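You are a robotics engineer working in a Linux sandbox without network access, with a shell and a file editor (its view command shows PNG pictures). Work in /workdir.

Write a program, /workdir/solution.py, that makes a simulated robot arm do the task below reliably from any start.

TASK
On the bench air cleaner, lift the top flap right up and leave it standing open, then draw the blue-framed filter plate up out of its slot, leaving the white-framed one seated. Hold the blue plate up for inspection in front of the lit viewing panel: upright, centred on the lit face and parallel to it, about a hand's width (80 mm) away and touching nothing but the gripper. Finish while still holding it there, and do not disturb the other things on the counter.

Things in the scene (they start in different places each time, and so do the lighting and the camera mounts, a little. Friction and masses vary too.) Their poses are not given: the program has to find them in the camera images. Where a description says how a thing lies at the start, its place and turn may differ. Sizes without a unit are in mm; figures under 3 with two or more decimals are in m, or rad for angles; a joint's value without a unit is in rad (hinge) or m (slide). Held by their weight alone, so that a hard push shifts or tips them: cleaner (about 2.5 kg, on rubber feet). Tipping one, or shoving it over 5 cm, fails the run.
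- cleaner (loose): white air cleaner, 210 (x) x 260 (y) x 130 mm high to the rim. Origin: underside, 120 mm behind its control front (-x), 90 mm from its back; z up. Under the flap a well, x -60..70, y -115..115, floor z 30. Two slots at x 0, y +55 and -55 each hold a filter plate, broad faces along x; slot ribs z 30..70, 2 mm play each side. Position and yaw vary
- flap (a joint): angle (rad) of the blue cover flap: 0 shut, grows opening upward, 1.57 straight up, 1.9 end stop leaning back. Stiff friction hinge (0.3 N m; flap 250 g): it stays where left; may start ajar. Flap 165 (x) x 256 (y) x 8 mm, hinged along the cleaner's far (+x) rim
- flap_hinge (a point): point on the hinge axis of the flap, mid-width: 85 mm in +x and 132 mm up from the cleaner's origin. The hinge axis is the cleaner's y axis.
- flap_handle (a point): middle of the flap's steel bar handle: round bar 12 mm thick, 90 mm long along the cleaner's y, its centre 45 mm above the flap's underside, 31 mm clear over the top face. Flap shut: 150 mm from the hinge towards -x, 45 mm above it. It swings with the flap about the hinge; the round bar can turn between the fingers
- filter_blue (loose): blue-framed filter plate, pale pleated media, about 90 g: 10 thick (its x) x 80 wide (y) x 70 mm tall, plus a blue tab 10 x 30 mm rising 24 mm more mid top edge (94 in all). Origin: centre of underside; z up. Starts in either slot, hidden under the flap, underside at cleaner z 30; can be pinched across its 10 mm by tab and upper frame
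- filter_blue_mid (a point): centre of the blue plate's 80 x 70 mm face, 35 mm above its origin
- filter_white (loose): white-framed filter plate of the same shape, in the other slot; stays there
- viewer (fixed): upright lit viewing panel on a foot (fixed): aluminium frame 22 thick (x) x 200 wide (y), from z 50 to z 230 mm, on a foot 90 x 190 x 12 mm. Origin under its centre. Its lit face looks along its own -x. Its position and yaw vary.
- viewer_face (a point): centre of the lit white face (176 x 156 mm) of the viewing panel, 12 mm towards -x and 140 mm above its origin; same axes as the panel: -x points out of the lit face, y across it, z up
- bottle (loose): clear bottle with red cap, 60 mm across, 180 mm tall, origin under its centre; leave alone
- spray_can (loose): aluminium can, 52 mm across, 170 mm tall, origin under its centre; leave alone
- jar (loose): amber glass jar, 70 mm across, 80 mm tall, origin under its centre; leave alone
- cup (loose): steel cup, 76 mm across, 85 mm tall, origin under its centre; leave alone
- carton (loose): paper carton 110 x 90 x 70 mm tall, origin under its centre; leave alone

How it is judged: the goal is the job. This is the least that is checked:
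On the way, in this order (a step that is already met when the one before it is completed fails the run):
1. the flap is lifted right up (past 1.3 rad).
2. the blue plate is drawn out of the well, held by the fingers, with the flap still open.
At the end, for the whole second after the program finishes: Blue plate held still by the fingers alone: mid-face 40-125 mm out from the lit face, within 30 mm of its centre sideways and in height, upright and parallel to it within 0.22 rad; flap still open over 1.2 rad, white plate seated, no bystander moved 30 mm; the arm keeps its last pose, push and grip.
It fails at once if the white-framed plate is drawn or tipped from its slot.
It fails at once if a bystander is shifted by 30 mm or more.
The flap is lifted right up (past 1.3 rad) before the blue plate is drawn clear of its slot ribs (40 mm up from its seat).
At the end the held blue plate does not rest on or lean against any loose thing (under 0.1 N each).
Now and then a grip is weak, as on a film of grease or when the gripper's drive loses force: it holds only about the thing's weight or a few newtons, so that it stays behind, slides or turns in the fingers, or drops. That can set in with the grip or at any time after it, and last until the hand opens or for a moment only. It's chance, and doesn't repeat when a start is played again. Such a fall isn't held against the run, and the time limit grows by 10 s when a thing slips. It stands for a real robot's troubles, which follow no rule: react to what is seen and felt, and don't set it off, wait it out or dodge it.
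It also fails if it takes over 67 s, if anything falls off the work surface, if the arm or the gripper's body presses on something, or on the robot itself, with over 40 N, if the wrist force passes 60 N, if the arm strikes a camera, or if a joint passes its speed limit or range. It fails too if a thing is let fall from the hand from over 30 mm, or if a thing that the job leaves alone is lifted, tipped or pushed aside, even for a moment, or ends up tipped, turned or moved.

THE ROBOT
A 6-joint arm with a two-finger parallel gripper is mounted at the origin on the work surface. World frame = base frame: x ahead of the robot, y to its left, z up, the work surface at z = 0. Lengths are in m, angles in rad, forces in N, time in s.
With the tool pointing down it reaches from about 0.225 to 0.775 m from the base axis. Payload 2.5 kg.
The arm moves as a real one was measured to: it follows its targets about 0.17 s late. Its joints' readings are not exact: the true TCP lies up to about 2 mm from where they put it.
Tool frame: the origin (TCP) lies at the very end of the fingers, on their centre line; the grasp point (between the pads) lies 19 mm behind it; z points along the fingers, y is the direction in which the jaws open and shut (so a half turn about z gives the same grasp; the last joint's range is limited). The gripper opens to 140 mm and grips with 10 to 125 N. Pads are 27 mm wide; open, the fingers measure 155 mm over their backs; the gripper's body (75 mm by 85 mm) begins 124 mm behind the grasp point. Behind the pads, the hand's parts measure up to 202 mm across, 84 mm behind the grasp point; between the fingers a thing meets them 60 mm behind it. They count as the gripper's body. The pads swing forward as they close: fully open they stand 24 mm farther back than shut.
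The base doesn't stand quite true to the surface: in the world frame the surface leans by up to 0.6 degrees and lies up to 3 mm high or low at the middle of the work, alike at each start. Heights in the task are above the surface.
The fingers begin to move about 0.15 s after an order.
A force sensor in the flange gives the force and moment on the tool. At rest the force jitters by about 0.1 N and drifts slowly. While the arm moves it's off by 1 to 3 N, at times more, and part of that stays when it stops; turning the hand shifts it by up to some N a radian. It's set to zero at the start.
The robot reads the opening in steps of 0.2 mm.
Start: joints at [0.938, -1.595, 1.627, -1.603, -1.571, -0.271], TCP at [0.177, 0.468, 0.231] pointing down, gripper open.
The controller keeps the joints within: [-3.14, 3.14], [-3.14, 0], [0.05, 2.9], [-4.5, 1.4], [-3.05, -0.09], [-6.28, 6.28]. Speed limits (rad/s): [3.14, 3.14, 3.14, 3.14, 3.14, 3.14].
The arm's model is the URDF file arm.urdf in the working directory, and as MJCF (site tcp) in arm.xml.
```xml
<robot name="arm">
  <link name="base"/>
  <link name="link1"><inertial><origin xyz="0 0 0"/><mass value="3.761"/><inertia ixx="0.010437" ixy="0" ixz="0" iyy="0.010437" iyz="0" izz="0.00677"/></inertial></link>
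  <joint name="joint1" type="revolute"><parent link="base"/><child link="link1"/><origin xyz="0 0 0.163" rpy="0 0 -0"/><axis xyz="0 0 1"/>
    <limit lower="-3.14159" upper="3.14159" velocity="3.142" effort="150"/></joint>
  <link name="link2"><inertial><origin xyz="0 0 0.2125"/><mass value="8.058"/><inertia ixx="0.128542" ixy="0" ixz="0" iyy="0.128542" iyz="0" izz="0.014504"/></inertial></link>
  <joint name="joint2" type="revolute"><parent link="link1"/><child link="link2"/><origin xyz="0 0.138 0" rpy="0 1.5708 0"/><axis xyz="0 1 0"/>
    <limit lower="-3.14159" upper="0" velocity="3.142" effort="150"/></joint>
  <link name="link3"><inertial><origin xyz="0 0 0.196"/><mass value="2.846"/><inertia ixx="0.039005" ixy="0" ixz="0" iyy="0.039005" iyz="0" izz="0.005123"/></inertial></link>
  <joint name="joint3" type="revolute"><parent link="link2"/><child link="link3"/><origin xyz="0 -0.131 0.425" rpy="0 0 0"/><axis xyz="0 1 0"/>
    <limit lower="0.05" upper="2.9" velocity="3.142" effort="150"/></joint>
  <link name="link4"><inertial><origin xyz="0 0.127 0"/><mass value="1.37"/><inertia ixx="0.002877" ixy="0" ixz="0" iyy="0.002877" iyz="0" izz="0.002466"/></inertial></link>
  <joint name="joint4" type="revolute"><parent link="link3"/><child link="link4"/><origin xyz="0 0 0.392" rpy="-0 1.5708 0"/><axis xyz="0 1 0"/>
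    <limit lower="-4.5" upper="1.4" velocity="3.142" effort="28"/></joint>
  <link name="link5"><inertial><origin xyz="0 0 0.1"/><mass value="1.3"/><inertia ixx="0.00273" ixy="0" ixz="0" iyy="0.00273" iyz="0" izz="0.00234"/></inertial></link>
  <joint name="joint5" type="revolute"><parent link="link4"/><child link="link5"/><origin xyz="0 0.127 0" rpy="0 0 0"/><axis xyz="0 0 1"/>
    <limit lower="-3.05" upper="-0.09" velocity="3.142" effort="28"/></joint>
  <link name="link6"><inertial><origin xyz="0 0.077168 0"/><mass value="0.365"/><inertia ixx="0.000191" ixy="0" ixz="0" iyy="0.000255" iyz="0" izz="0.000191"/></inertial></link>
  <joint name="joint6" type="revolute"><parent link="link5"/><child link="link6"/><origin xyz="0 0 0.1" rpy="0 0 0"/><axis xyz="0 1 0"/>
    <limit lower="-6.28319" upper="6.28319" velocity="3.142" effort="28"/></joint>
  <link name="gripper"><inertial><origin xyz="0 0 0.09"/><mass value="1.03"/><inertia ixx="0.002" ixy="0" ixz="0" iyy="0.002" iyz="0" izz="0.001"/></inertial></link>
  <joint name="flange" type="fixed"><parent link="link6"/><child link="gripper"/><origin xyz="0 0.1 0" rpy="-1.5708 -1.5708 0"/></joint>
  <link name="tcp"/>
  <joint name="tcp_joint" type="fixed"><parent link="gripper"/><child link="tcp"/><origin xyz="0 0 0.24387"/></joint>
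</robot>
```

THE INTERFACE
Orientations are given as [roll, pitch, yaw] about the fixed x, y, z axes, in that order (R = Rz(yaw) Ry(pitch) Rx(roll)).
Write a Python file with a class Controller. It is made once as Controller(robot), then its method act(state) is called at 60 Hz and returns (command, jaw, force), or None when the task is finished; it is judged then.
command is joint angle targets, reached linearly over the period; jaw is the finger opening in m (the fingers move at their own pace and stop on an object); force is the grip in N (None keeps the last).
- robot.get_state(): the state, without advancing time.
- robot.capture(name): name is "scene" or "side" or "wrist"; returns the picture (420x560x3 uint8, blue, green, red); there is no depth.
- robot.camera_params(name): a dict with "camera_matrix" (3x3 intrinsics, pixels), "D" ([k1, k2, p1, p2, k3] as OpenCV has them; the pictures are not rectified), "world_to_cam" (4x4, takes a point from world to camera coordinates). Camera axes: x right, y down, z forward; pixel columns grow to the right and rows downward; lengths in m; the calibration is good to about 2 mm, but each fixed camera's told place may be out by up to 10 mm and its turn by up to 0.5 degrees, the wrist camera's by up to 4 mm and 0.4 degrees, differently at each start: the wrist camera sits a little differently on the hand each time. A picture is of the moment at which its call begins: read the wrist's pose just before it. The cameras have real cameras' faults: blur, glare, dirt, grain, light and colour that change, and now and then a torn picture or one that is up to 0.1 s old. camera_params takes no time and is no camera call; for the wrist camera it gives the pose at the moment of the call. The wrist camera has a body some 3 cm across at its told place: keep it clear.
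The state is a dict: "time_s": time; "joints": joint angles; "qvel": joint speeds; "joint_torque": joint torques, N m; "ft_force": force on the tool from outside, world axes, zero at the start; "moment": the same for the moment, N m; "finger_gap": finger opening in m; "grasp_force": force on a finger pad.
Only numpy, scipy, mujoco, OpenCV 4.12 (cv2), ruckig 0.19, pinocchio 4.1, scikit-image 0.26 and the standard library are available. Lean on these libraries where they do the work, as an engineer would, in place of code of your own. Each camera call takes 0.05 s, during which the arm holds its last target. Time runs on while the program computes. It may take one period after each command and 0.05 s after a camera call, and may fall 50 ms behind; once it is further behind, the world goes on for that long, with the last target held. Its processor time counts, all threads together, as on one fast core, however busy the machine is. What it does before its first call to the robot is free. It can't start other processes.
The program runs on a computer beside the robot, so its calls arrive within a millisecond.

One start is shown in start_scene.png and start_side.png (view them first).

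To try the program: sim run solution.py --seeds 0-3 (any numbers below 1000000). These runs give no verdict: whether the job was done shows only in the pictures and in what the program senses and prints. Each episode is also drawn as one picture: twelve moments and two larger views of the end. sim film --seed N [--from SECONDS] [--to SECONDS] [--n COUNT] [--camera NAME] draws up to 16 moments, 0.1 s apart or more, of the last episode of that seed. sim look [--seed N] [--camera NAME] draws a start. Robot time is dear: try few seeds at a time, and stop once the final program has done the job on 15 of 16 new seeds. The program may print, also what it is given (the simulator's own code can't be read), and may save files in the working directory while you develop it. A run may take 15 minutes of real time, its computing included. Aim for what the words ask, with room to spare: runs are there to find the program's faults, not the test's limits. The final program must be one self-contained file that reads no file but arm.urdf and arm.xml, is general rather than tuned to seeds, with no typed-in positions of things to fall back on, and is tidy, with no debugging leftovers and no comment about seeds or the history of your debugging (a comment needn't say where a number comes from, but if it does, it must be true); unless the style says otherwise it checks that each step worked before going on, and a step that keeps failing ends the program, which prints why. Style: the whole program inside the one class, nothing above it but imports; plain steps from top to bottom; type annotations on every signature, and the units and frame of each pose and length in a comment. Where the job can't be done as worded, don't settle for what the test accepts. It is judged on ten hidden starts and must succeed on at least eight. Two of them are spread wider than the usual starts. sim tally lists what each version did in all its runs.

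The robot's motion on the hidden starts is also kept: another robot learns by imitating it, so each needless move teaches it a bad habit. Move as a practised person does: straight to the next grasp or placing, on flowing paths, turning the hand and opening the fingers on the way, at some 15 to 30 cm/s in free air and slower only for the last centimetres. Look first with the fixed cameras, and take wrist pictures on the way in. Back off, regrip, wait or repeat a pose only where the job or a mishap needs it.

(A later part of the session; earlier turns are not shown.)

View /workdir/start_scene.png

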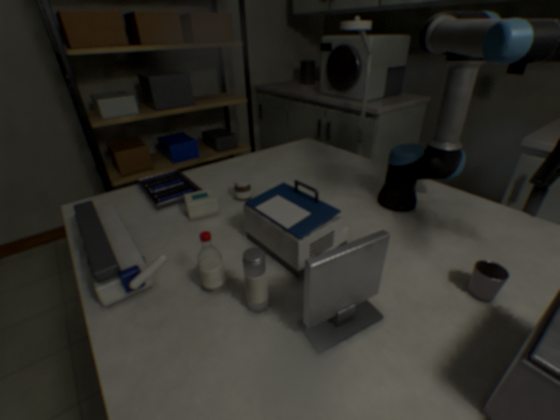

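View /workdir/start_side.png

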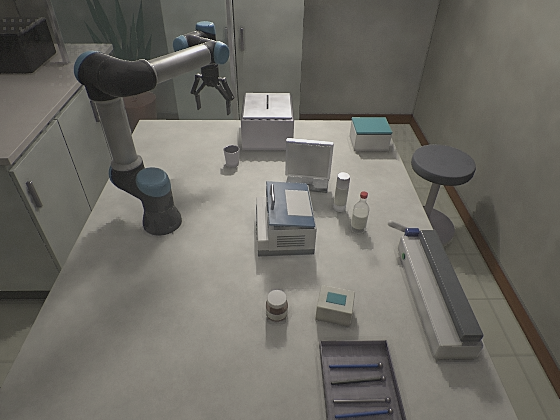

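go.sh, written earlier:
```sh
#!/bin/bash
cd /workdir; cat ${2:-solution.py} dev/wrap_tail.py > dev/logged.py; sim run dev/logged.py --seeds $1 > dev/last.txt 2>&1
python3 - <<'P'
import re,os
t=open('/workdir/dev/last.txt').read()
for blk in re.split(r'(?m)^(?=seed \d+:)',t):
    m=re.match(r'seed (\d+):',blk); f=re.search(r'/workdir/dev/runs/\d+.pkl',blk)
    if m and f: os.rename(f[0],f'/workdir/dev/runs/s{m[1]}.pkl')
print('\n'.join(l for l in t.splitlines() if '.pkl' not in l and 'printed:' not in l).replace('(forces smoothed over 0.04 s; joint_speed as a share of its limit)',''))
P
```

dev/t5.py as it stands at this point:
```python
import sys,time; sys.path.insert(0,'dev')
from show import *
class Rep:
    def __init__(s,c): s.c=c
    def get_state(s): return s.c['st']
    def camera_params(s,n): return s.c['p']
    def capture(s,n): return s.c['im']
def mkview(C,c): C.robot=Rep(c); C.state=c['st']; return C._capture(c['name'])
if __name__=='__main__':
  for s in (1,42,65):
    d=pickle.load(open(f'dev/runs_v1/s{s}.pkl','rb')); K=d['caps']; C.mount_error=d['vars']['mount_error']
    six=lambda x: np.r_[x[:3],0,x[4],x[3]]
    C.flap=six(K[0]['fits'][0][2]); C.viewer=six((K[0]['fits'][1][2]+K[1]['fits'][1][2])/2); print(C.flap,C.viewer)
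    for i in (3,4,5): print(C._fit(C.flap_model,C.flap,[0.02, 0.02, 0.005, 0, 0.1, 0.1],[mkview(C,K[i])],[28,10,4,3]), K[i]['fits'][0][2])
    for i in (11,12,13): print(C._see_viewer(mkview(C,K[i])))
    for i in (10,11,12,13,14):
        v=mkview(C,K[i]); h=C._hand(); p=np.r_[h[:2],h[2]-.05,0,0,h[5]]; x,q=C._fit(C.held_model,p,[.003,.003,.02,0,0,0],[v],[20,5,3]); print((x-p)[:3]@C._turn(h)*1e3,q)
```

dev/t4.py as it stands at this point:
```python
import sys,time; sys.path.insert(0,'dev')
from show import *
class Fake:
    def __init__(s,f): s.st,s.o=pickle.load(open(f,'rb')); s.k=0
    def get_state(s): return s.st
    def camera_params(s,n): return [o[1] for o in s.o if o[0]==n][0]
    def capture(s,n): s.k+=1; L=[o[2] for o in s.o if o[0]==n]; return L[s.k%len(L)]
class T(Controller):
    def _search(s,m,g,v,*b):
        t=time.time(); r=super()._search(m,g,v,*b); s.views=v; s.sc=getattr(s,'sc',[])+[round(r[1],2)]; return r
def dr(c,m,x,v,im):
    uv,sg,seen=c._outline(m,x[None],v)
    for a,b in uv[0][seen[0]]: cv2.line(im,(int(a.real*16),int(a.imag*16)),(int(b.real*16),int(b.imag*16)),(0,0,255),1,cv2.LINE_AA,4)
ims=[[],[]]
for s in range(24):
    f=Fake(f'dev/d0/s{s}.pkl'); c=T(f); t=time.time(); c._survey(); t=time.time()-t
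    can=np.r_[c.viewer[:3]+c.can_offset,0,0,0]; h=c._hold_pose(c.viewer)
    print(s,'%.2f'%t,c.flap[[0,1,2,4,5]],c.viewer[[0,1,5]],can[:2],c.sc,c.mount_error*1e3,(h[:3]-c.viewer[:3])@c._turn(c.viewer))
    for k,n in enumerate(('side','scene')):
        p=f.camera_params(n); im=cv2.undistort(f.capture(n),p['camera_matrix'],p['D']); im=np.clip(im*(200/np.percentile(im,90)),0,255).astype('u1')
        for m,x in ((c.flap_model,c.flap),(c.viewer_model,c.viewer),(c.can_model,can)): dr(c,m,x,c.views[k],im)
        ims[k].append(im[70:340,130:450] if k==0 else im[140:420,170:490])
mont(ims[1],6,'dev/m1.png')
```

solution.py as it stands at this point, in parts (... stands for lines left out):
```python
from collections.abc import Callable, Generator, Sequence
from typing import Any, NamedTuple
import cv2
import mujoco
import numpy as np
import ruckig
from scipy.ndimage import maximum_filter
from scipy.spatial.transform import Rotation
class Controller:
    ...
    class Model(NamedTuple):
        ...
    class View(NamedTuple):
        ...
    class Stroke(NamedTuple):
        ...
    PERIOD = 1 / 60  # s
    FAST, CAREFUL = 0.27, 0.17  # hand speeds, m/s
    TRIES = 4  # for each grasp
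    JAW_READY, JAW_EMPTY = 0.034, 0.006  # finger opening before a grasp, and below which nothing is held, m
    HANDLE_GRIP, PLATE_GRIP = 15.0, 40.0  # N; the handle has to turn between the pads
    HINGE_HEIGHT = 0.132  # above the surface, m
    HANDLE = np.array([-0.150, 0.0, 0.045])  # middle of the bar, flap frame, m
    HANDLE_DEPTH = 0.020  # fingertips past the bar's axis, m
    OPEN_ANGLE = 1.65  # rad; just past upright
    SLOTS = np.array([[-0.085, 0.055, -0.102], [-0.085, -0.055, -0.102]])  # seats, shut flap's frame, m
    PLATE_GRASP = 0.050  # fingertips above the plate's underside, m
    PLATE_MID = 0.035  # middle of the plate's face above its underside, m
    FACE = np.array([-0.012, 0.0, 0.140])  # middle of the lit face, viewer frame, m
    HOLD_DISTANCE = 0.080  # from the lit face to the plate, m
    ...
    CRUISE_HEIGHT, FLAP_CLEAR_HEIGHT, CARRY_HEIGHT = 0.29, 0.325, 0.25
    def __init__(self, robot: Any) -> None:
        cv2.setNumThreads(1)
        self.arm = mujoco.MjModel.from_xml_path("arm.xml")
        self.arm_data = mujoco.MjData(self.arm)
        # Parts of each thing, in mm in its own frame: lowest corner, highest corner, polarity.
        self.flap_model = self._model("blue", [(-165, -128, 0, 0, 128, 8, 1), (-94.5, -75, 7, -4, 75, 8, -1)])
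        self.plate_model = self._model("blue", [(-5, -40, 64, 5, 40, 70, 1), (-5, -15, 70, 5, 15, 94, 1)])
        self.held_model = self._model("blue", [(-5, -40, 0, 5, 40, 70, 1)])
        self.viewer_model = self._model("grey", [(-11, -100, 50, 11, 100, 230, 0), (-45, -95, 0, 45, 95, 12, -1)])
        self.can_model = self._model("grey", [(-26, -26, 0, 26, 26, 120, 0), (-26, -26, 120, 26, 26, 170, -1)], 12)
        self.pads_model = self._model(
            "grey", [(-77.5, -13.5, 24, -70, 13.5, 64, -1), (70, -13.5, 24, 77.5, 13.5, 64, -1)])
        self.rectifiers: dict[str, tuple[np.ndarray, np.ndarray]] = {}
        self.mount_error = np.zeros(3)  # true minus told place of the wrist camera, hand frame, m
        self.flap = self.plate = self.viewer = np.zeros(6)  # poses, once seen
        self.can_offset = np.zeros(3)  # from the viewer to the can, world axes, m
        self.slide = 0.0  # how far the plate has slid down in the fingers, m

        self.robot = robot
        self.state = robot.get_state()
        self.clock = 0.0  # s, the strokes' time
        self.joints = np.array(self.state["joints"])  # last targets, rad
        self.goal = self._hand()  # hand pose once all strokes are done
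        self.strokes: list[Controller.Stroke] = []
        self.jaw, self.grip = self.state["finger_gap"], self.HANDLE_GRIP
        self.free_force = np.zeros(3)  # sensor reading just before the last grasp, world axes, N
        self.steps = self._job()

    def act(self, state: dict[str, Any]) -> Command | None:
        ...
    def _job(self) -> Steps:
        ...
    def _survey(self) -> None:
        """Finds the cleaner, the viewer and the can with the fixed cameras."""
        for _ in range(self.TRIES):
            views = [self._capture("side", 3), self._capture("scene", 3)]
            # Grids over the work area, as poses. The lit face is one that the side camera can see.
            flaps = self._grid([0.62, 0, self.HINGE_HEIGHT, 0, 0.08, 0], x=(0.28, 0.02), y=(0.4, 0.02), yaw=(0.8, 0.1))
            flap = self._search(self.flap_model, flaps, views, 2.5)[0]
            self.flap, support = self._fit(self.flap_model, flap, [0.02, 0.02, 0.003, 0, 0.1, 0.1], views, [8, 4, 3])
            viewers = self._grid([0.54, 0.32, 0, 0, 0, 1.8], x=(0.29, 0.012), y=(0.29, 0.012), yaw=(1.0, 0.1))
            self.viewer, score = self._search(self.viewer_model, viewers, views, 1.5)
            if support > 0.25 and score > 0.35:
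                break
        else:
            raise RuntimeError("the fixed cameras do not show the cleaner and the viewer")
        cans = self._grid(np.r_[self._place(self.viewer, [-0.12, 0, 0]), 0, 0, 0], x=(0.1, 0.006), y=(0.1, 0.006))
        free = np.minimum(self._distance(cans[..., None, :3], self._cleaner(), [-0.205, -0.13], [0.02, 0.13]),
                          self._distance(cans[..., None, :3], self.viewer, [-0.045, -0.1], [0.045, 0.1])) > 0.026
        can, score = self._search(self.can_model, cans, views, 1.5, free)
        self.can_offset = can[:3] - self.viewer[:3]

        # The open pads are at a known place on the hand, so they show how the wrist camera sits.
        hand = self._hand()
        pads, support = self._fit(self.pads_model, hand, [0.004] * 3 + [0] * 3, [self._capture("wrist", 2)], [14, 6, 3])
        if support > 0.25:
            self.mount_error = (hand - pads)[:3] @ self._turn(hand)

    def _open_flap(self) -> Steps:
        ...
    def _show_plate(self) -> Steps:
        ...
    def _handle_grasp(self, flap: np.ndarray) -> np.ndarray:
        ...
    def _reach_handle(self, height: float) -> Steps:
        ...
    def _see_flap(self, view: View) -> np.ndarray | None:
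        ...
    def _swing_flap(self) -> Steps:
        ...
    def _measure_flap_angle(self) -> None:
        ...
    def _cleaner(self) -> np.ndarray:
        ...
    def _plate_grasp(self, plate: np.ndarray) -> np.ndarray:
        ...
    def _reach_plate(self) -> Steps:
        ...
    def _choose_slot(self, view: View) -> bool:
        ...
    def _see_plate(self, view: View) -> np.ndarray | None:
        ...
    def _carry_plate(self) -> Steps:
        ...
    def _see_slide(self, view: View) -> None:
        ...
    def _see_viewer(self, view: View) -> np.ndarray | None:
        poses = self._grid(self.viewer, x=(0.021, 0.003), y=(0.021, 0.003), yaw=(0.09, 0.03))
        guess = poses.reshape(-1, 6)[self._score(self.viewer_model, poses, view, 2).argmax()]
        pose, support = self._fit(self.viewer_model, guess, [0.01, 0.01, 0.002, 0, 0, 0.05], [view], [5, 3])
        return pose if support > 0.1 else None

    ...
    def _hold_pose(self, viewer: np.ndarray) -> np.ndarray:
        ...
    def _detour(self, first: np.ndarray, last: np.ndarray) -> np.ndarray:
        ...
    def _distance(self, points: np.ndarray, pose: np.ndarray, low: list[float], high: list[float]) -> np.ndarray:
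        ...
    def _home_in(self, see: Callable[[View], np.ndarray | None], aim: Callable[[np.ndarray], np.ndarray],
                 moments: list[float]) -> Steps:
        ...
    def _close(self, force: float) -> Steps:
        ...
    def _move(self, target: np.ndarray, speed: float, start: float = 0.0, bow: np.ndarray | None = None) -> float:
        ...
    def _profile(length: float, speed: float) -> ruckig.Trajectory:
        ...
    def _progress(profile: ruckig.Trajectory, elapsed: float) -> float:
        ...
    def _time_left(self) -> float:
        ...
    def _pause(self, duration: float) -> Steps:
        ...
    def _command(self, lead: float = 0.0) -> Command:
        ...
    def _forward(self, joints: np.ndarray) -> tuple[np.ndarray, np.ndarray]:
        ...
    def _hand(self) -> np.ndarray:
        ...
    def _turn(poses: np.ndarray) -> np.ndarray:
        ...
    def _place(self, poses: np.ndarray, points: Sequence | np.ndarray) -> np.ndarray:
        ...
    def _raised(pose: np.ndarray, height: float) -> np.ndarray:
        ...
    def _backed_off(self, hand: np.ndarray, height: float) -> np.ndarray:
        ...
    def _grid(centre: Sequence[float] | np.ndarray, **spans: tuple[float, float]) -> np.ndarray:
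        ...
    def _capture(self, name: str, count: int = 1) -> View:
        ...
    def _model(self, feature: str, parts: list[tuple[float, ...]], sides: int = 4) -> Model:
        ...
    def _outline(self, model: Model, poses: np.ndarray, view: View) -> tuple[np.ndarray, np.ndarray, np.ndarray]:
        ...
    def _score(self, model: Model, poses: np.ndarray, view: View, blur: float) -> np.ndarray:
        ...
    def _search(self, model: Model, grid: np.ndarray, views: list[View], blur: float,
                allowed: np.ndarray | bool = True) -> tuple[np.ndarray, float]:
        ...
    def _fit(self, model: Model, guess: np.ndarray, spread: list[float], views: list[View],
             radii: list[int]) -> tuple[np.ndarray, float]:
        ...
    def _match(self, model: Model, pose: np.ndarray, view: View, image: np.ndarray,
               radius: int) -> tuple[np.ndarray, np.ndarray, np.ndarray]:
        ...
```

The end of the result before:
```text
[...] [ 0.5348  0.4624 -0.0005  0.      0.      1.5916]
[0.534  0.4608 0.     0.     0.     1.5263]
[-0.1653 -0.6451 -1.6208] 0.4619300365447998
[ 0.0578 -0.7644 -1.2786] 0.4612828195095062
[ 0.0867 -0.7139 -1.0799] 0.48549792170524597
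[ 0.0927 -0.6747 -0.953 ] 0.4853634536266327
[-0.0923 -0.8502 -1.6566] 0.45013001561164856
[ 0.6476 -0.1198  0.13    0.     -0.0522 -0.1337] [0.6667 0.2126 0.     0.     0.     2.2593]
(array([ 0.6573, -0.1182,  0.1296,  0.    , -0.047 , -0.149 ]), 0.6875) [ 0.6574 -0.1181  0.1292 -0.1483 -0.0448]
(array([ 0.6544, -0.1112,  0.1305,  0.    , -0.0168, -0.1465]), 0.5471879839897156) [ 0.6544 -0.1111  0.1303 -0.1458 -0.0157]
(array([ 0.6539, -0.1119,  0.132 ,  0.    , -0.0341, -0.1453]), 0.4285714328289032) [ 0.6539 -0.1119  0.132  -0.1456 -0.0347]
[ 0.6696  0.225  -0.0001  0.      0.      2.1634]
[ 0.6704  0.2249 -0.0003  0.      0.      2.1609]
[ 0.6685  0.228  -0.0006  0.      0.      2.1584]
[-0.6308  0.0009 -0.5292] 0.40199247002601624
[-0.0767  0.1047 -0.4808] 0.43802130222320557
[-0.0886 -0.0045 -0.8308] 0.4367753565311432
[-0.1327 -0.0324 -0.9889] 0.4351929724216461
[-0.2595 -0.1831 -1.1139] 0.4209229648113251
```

```bash
cd /workdir; python3 - <<'E'
s=open('solution.py').read()
s=s.replace("""        cans = self._grid(np.r_[self._place(self.viewer, [-0.12, 0, 0]), 0, 0, 0], x=(0.1, 0.006), y=(0.1, 0.006))
        free = np.minimum(self._distance(cans[..., None, :3], self._cleaner(), [-0.205, -0.13], [0.02, 0.13]),
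                          self._distance(cans[..., None, :3], self.viewer, [-0.045, -0.1], [0.045, 0.1])) > 0.026
""","""        cans = self._grid([0.65, 0.15, 0, 0, 0, 0], x=(0.25, 0.007), y=(0.25, 0.007))
        free = np.minimum(self._distance(cans[..., None, :3], self._cleaner(), [-0.205, -0.13], [0.02, 0.13]),
                          self._distance(cans[..., None, :3], self.viewer, [-0.045, -0.4], [1, 0.4])) > 0.035
""")
open('solution.py','w').write(s)
E
python3 dev/t4.py | cut -c1-190 | awk -F'[][]' '{print $1,$6,$8,$12}'
cat > dev/t6.py <<'E'
from t5 import *
ims=[]
for s in (1,42,65):
    d=pickle.load(open(f'dev/runs_v1/s{s}.pkl','rb')); K=d['caps']; C.mount_error=d['vars']['mount_error']
    six=lambda x: np.r_[x[:3],0,x[4],x[3]]
    C.viewer=six((K[0]['fits'][1][2]+K[1]['fits'][1][2])/2)
    for i in (11,12,13):
        v=mkview(C,K[i]); x=C._see_viewer(v); print(x); c=dict(K[i],P=v.projection,eye=v.eye,fits=[('viewer_model',0,x,0)] if x is not None else [])
        ims.append(cv2.resize(pic(c)[:,220:],None,fx=1.5,fy=1.5))
mont(ims,3,'dev/m1.png')
E
python3 dev/t6.py
```

View /workdir/dev/m1.png

```text
0 0.69  0.7935 0.0505 0.87, 0.78, 0.27 -0.072  0.     0.155
1 0.66  0.7913 0.1286 1.0, 1.01, 0.35 -0.092  0.     0.155
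2 0.68  0.7163 0.07   0.81, 0.96, 0.29 -0.092 -0.     0.155
3 0.65  0.7403 0.03   0.93, 0.77, 0.32 -0.092  0.     0.155
4 0.65  0.7827 0.0425 0.84, 0.75, 0.3 -0.092  0.     0.155
5 0.57  0.7684 0.0937 0.96, 0.9, 0.36 -0.092  0.     0.155
6 0.59  0.767  0.0787 0.91, 0.93, 0.24 -0.092 -0.     0.155
7 0.71  0.7901 0.0413 0.91, 0.94, 0.34 -0.092 -0.     0.155
8 0.66  0.744 0.043 0.94, 0.73, 0.29 -0.086  0.     0.155
9 0.65  0.7472 0.0304 0.91, 0.85, 0.35 -0.092  0.     0.155
10 0.64  0.7724 0.0598 0.92, 0.89, 0.31 -0.092  0.     0.155
11 0.63  0.773  0.1381 0.77, 0.83, 0.33 -0.092  0.     0.155
12 0.55  0.7634 0.0614 0.94, 0.73, 0.27 -0.092  0.     0.155
13 0.48  0.7772 0.0816 0.92, 1.04, 0.37 -0.092  0.     0.155
14 0.53  0.737  0.0886 0.87, 0.97, 0.31 -0.092  0.     0.155
15 0.56  0.7799 0.0776 0.94, 0.9, 0.36 -0.092  0.     0.155
16 0.52  0.787 0.164 0.95, 0.9, 0.32 -0.092  0.     0.155
17 0.48  0.7913 0.0273 0.93, 0.93, 0.3 -0.092  0.     0.155
18 0.53  0.783  0.0671 0.91, 0.82, 0.36 -0.092  0.     0.155
19 0.59  0.783  0.0347 0.91, 0.9, 0.26 -0.092  0.     0.155
20 0.67  0.762 0.027 0.85, 0.9, 0.35 -0.092  0.     0.155
21 0.65  0.79   0.0358 0.91, 0.93, 0.35 -0.092  0.     0.155
22 0.66  0.7737 0.0457 0.88, 0.87, 0.28 -0.092 -0.     0.155
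23 0.68  0.769  0.0894 0.98, 0.7, 0.26 -0.092 -0.     0.155
[ 0.6059  0.3806 -0.      0.      0.      1.7847]
[0.6183 0.3835 0.0001 0.     0.     1.7924]
[ 0.618   0.3828 -0.0007  0.      0.      1.8084]
[ 0.5344  0.4609 -0.0003  0.      0.      1.5583]
[ 0.5348  0.4624 -0.0005  0.      0.      1.5916]
[0.534  0.4608 0.     0.     0.     1.5263]
[ 0.6696  0.225  -0.0001  0.      0.      2.1634]
[ 0.6704  0.2249 -0.0003  0.      0.      2.1609]
[ 0.6685  0.228  -0.0006  0.      0.      2.1584]
```

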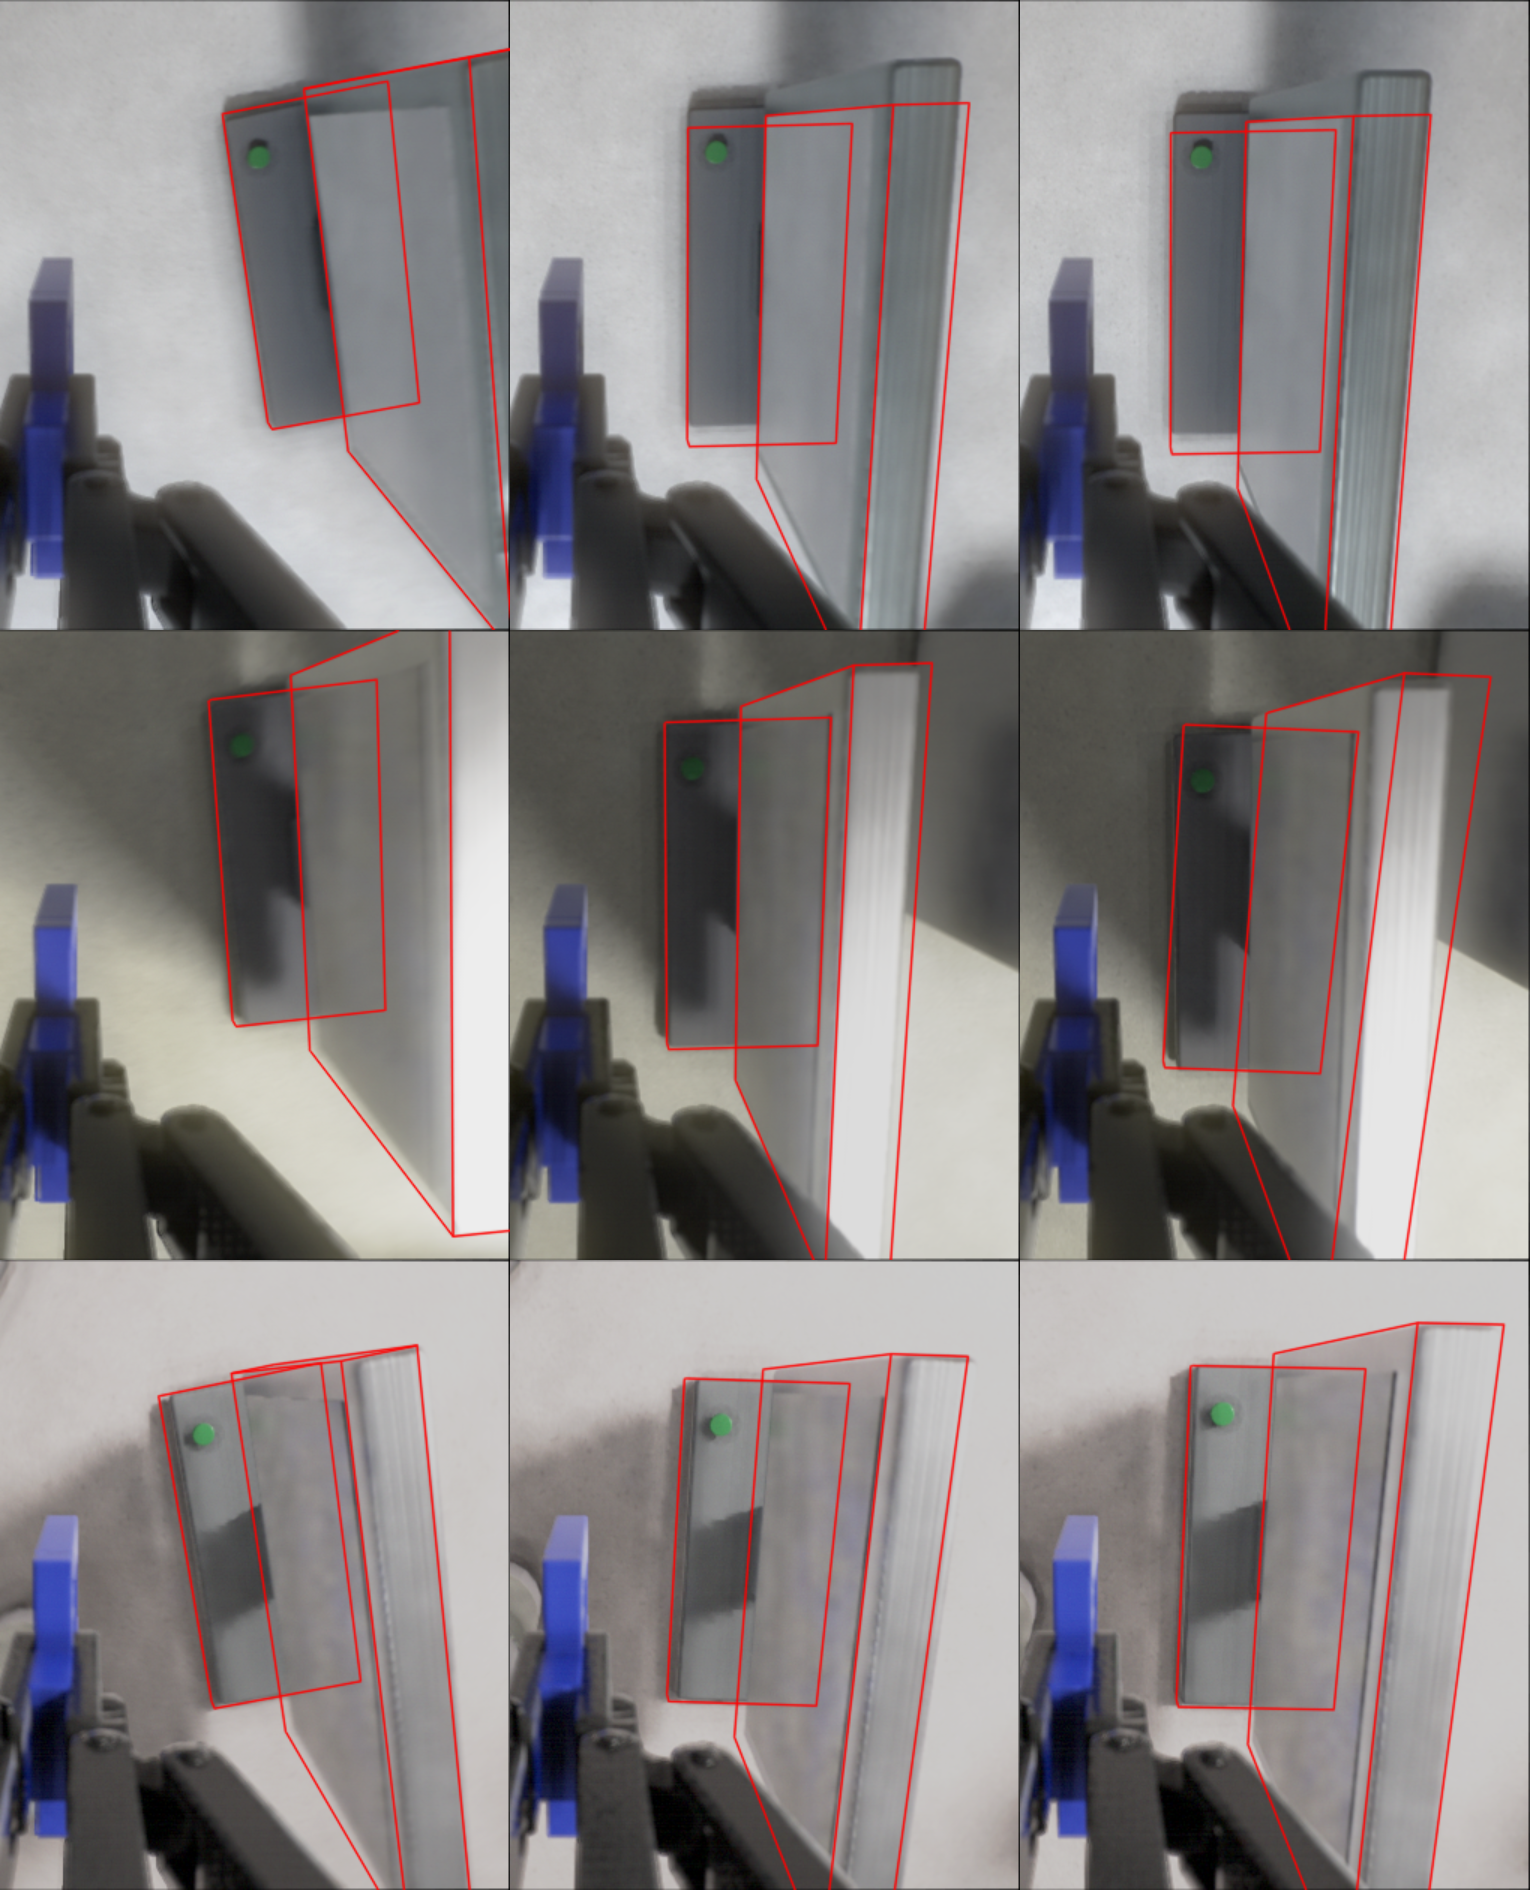

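```bash
cd /workdir; python3 - <<'E'
s=open('solution.py').read()
s=s.replace("""        self.can_model =""","""        self.viewer_front_model = self._model("grey", [
            (-10, -100, 50, 10, 100, 229, 0), (-12, -88, 62, -11, 88, 218, 0), (-45, -95, 0, -15, 95, 12, -1)])
        self.can_model =""")
s=s.replace("self._score(self.viewer_model, poses, view, 2)","self._score(self.viewer_front_model, poses, view, 2)").replace("self._fit(self.viewer_model, guess","self._fit(self.viewer_front_model, guess")
open('solution.py','w').write(s)
E
sed -i "s/'viewer_model',0/'viewer_front_model',0/" dev/t6.py; python3 dev/t6.py; dev/go.sh 0; dev/go.sh 63;  for s in 0 63; do python3 dev/show.py $s; done; python3 dev/t6.py >/dev/null
```

View /workdir/dev/m1.png

```text
[ 0.6062  0.3798 -0.0004  0.      0.      1.7881]
[ 0.6062  0.3802 -0.0011  0.      0.      1.7933]
[ 0.606   0.3801 -0.0003  0.      0.      1.801 ]
[0.5344 0.4599 0.0003 0.     0.     1.5566]
[ 0.5348  0.4613 -0.0007  0.      0.      1.5932]
[ 0.5349  0.4617 -0.001   0.      0.      1.6068]
[ 0.6679  0.2276 -0.0003  0.      0.      2.1505]
[ 0.6778  0.2345 -0.      0.      0.      2.1632]
[ 0.6681  0.2284 -0.0008  0.      0.      2.1646]
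seed 0: ran (14.49 s, 0.31 s of it while the program computed)
  peaks : {'wrist_N': 13.09, 'joint_speed': 0.36}
seed 0 drawn, picture: /workdir/pics/film_33_0.png
1 run
seed 63: ran (14.24 s, 0.24 s of it while the program computed)
  peaks : {'wrist_N': 12.83, 'joint_speed': 0.36}
seed 63 drawn, picture: /workdir/pics/film_34_63.png
1 run
0.10 side flap_model [ 0.6955 -0.0655  0.1342  0.      0.0024 -0.2396] 0.58
0.25 scene flap_model [ 0.6955 -0.0655  0.1342  0.      0.0024 -0.2396] 0.58
0.66 wrist pads_model [ 0.1758  0.465   0.2326 -0.      0.     -0.3618] 0.52
3.38 wrist flap_model [ 0.7003 -0.0638  0.1295  0.     -0.0276 -0.2528] 0.62
3.61 wrist flap_model [ 0.7007 -0.0629  0.1289  0.     -0.006  -0.2485] 0.69
3.94 wrist flap_model [ 0.7013 -0.0625  0.1296  0.     -0.0189 -0.2493] 0.49
8.19 wrist plate_model [ 0.6039 -0.0956  0.0276  0.      0.     -0.2439] 0.41
8.44 wrist plate_model [ 0.604  -0.096   0.0277  0.      0.     -0.2383] 0.28
8.69 wrist plate_model [ 0.6041 -0.096   0.028   0.      0.     -0.231 ] 0.28
10.34 wrist held_model [ 0.6053 -0.0937  0.1147  0.      0.     -0.2382] 0.46
11.76 wrist viewer_front_model [ 0.6731  0.1589 -0.0001  0.      0.      1.4474] 0.02
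11.99 wrist viewer_front_model [ 0.6673  0.1697 -0.      0.      0.      1.6265] 0.06
12.21 wrist viewer_front_model [0.6687 0.1608 0.0002 0.     0.     1.524 ] 0.11
13.04 wrist held_model [0.6798 0.0962 0.1078 0.     0.     1.524 ] 0.44
0.10 side flap_model [ 0.7047 -0.0216  0.1345  0.      0.1179 -0.0075] 0.52
0.25 scene flap_model [ 0.7047 -0.0216  0.1345  0.      0.1179 -0.0075] 0.52
0.59 wrist pads_model [ 0.174   0.4672  0.2305 -0.0001 -0.     -0.3618] 0.51
3.33 wrist flap_model [ 0.7083 -0.0234  0.1286  0.      0.0394 -0.0086] 0.70
3.54 wrist flap_model [ 0.7077 -0.0223  0.1294  0.      0.0574 -0.0033] 0.71
3.79 wrist flap_model [ 0.7078 -0.0224  0.1302  0.      0.0513 -0.0043] 0.50
7.99 wrist plate_model [ 0.6209  0.0332  0.0275  0.      0.     -0.0047] 0.44
8.24 wrist plate_model [ 0.6211  0.0325  0.0275  0.      0.     -0.0031] 0.47
8.49 wrist plate_model [ 0.6209  0.0317  0.0275  0.      0.     -0.0031] 0.50
10.14 wrist held_model [ 0.6197  0.0328  0.114   0.      0.     -0.003 ] 0.30
11.53 wrist viewer_front_model [0.5057 0.3091 0.     0.     0.     1.6598] 0.16
11.74 wrist viewer_front_model [ 0.5057  0.3087 -0.0006  0.      0.      1.6602] 0.31
11.96 wrist viewer_front_model [0.5068 0.3085 0.0008 0.     0.     1.6934] 0.24
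12.79 wrist held_model [0.5141 0.2171 0.1079 0.     0.     1.6602] 0.44
```

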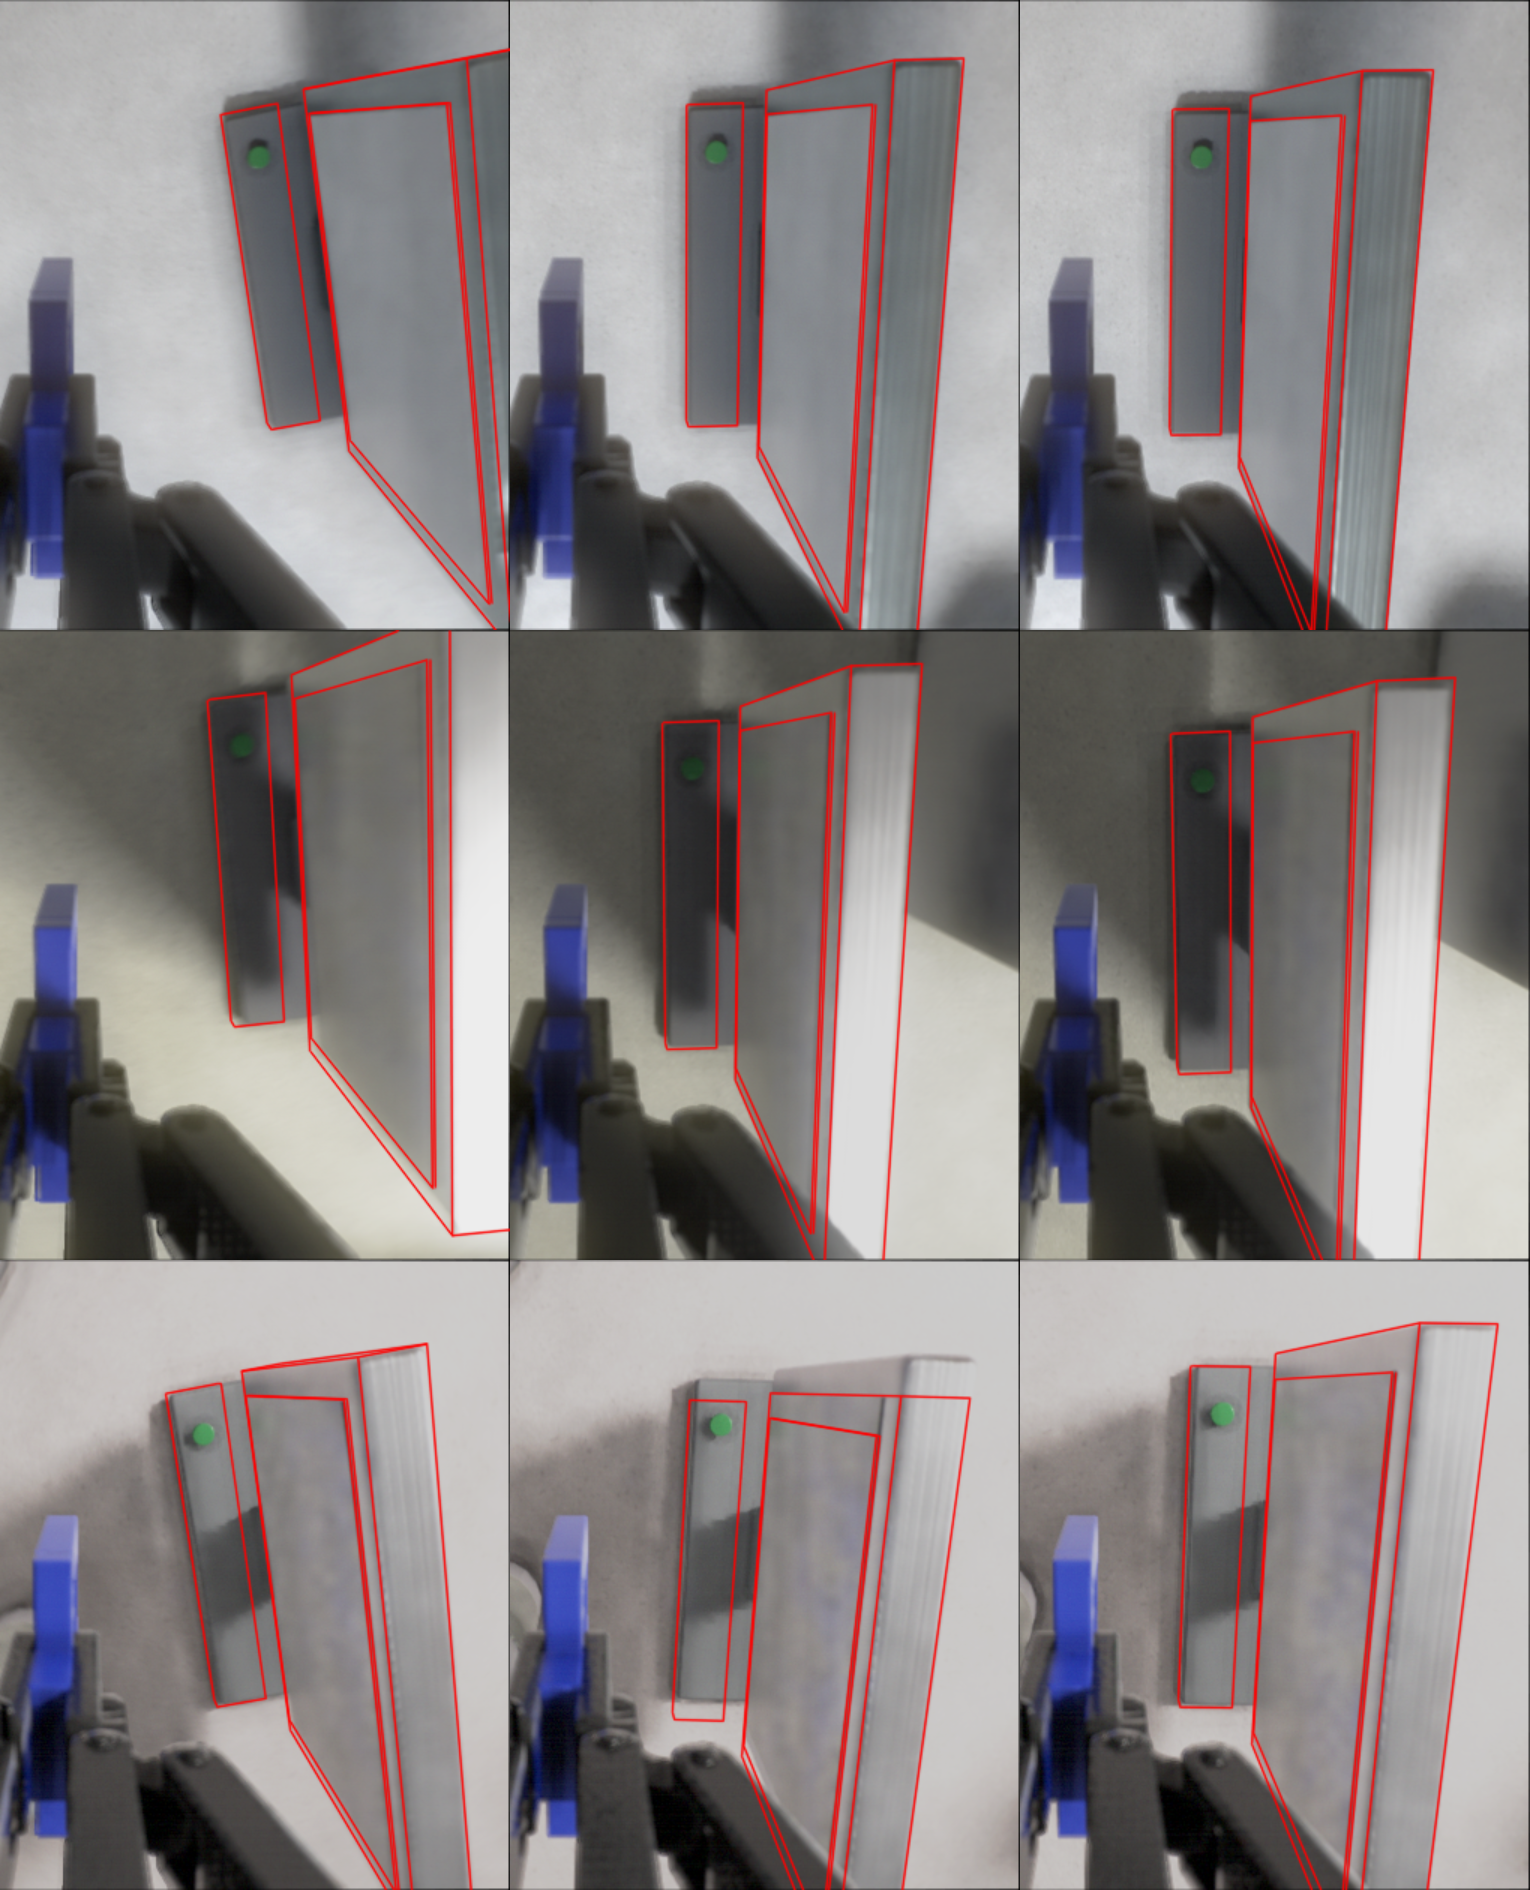

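```bash
cd /workdir; python3 dev/show.py 0 >/dev/null
```

View /workdir/dev/m1.png

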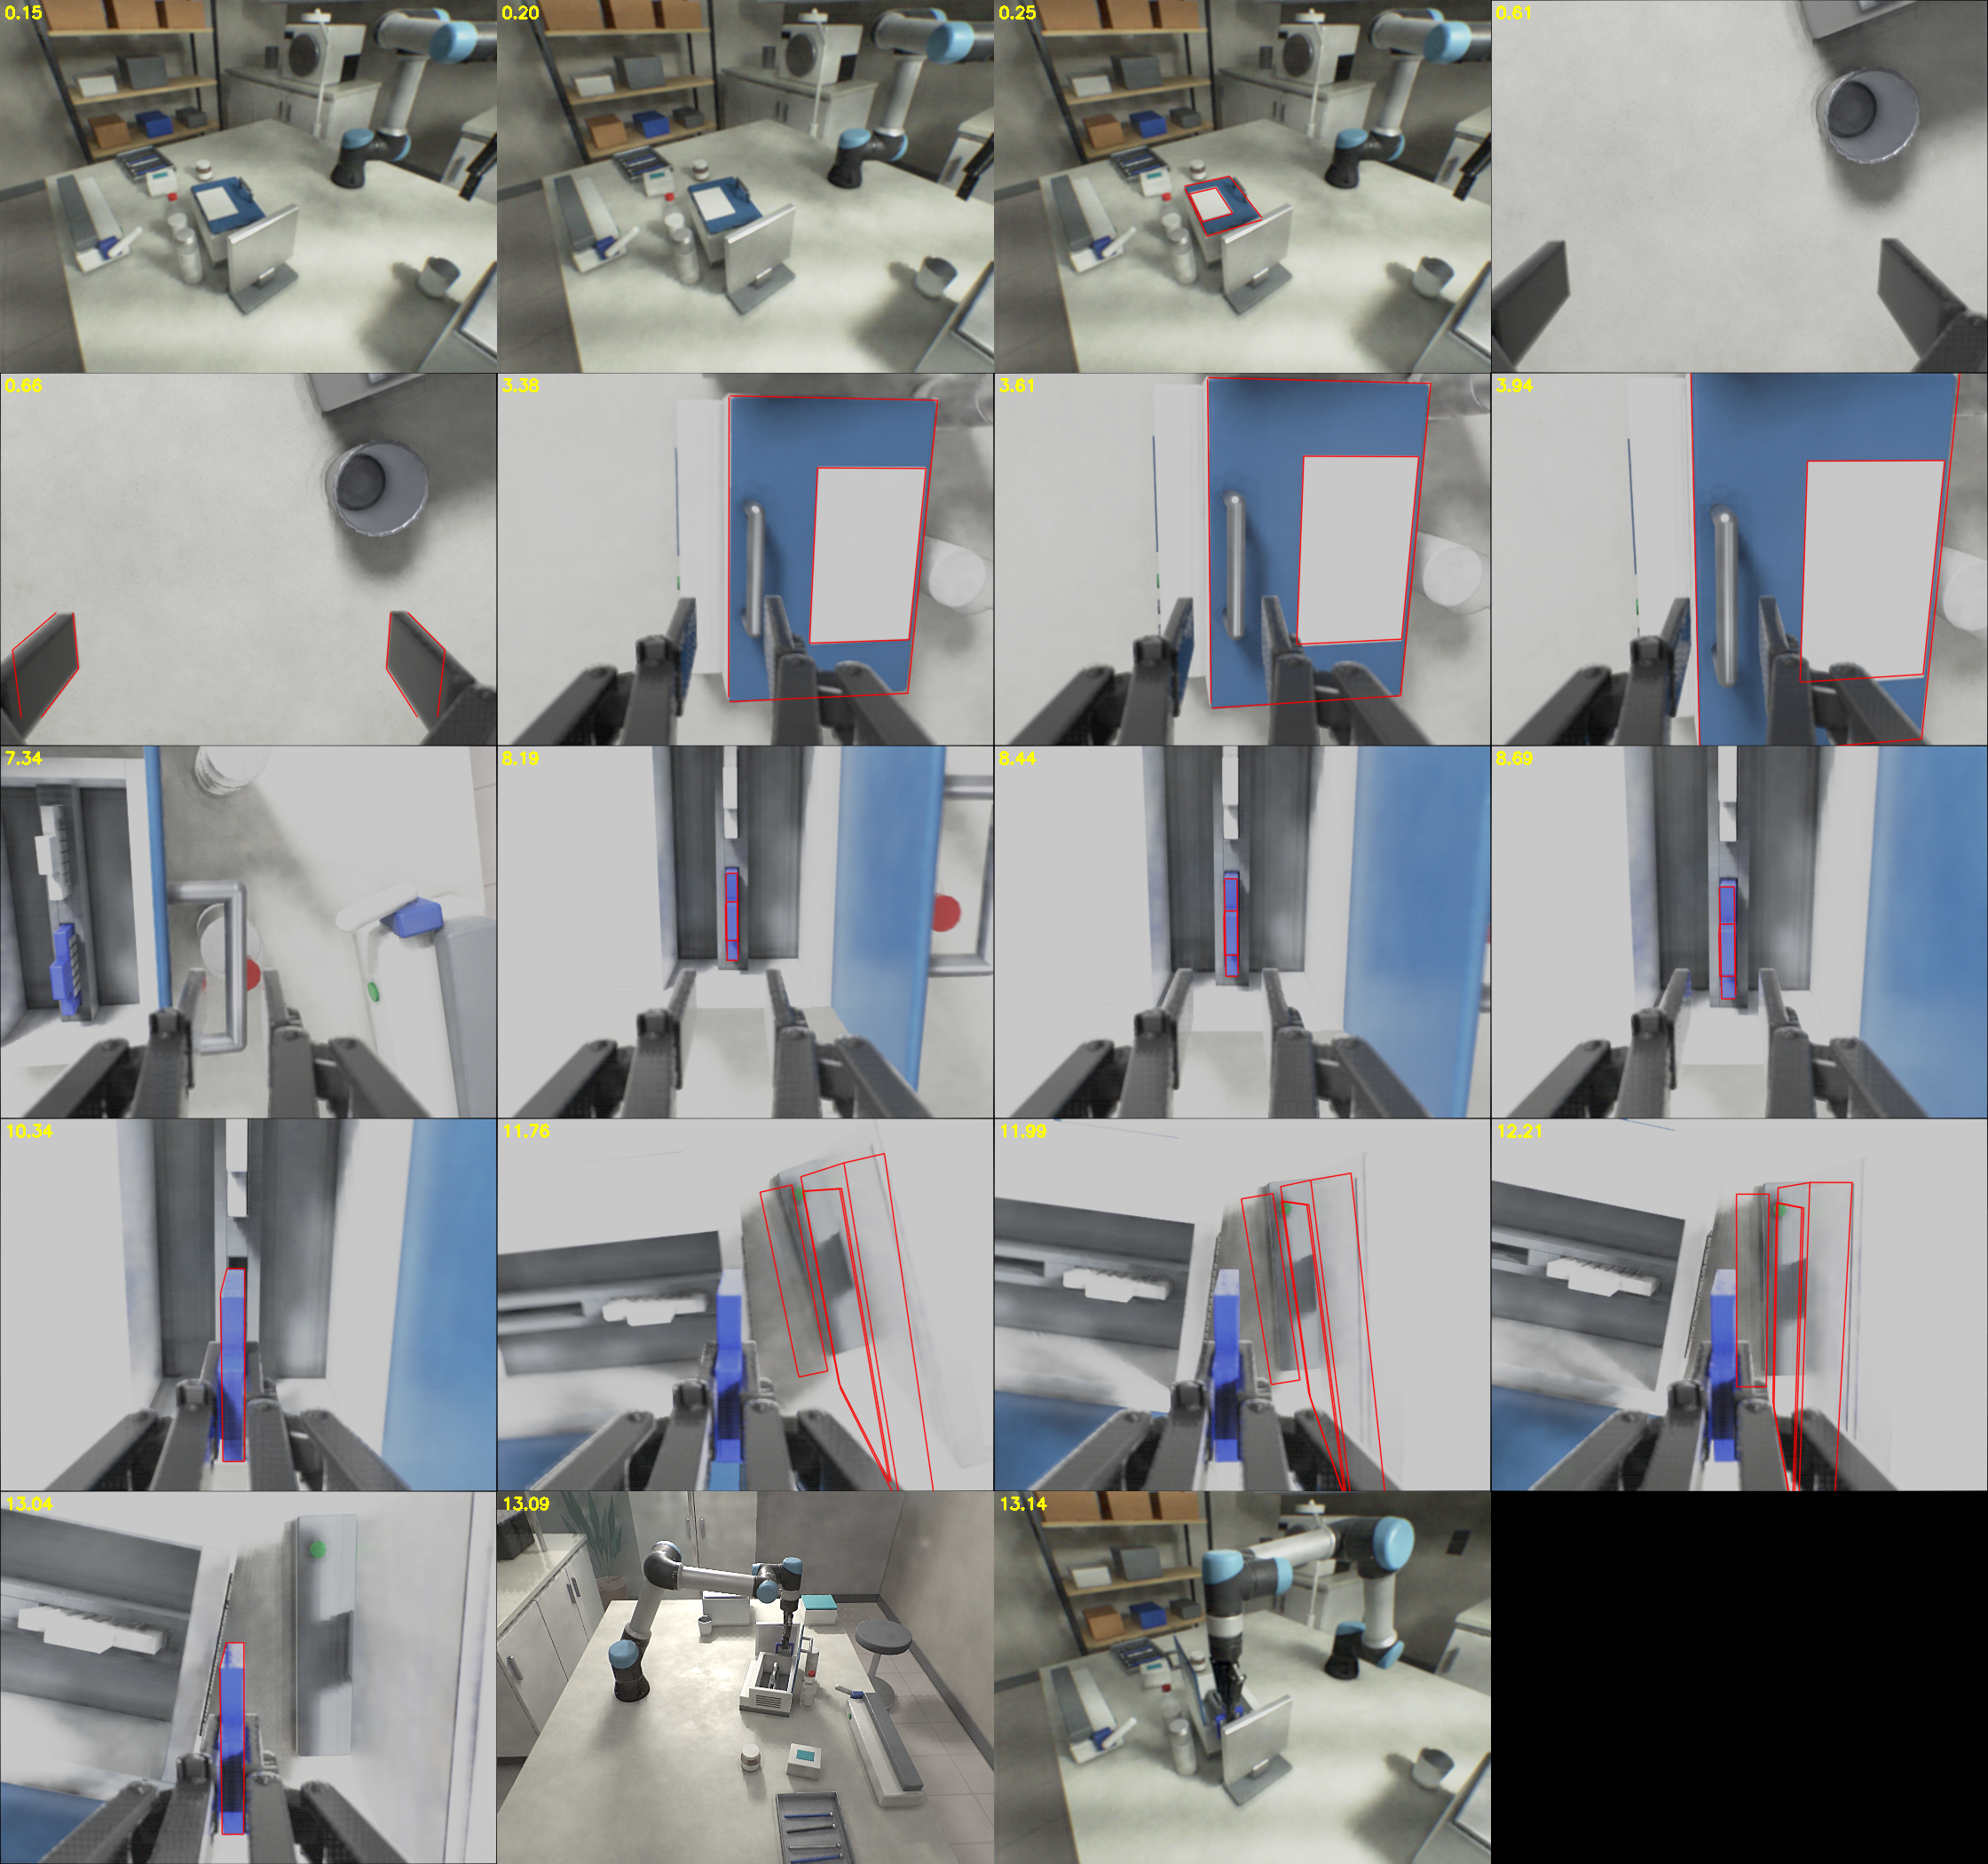

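```bash
cd /workdir; cat > dev/t7.py <<'E'
from t5 import *
A=[];b=[]
for s in (1,42,65):
    d=pickle.load(open(f'dev/runs_v1/s{s}.pkl','rb')); K=d['caps']; C.mount_error=d['vars']['mount_error']
    six=lambda x: np.r_[x[:3],0,x[4],x[3]]
    C.viewer=six((K[0]['fits'][1][2]+K[1]['fits'][1][2])/2)
    for i in (11,12,13):
        v=mkview(C,K[i]); x=C._see_viewer(v)
        im=cv2.undistort(K[i]['im'],K[i]['p']['camera_matrix'],K[i]['p']['D']).astype('f4'); im/=np.median(im.reshape(-1,3),0); g=cv2.GaussianBlur(im[...,1]-np.maximum(im[...,0],im[...,2]),(0,0),1)
        yy,xx=np.nonzero(g>g.max()*.5); r=np.linalg.solve(v.projection[:,:3],[xx.mean(),yy.mean(),1]); t=(x[2]+.016-v.eye[2])/r[2]; P=v.eye+r*t
        print((P-x[:3])@C._turn(x)*1e3,g.max(),2*np.sqrt(len(xx)/np.pi)*t/.533)
E
python3 dev/t7.py
```

```text
[-30.3502  68.4653  16.    ] 0.25770038 11.840265413243857
[-30.4401  68.8998  16.    ] 0.29069987 11.941335092788233
[-30.2066  69.4047  16.    ] 0.28411525 11.993286305187851
[-30.4979  68.7302  16.    ] 0.18597345 11.51858291036018
[-29.8242  70.0993  16.    ] 0.19486192 11.711808575040024
[-30.1005  70.4207  16.    ] 0.21041608 11.80010944816997
[-29.1195  69.6771  16.    ] 0.47024626 12.086779766445114
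[-28.6901  82.2602  16.    ] 0.4394392 11.949815071048073
[-28.8107  70.9205  16.    ] 0.44314185 11.94328838466582
```

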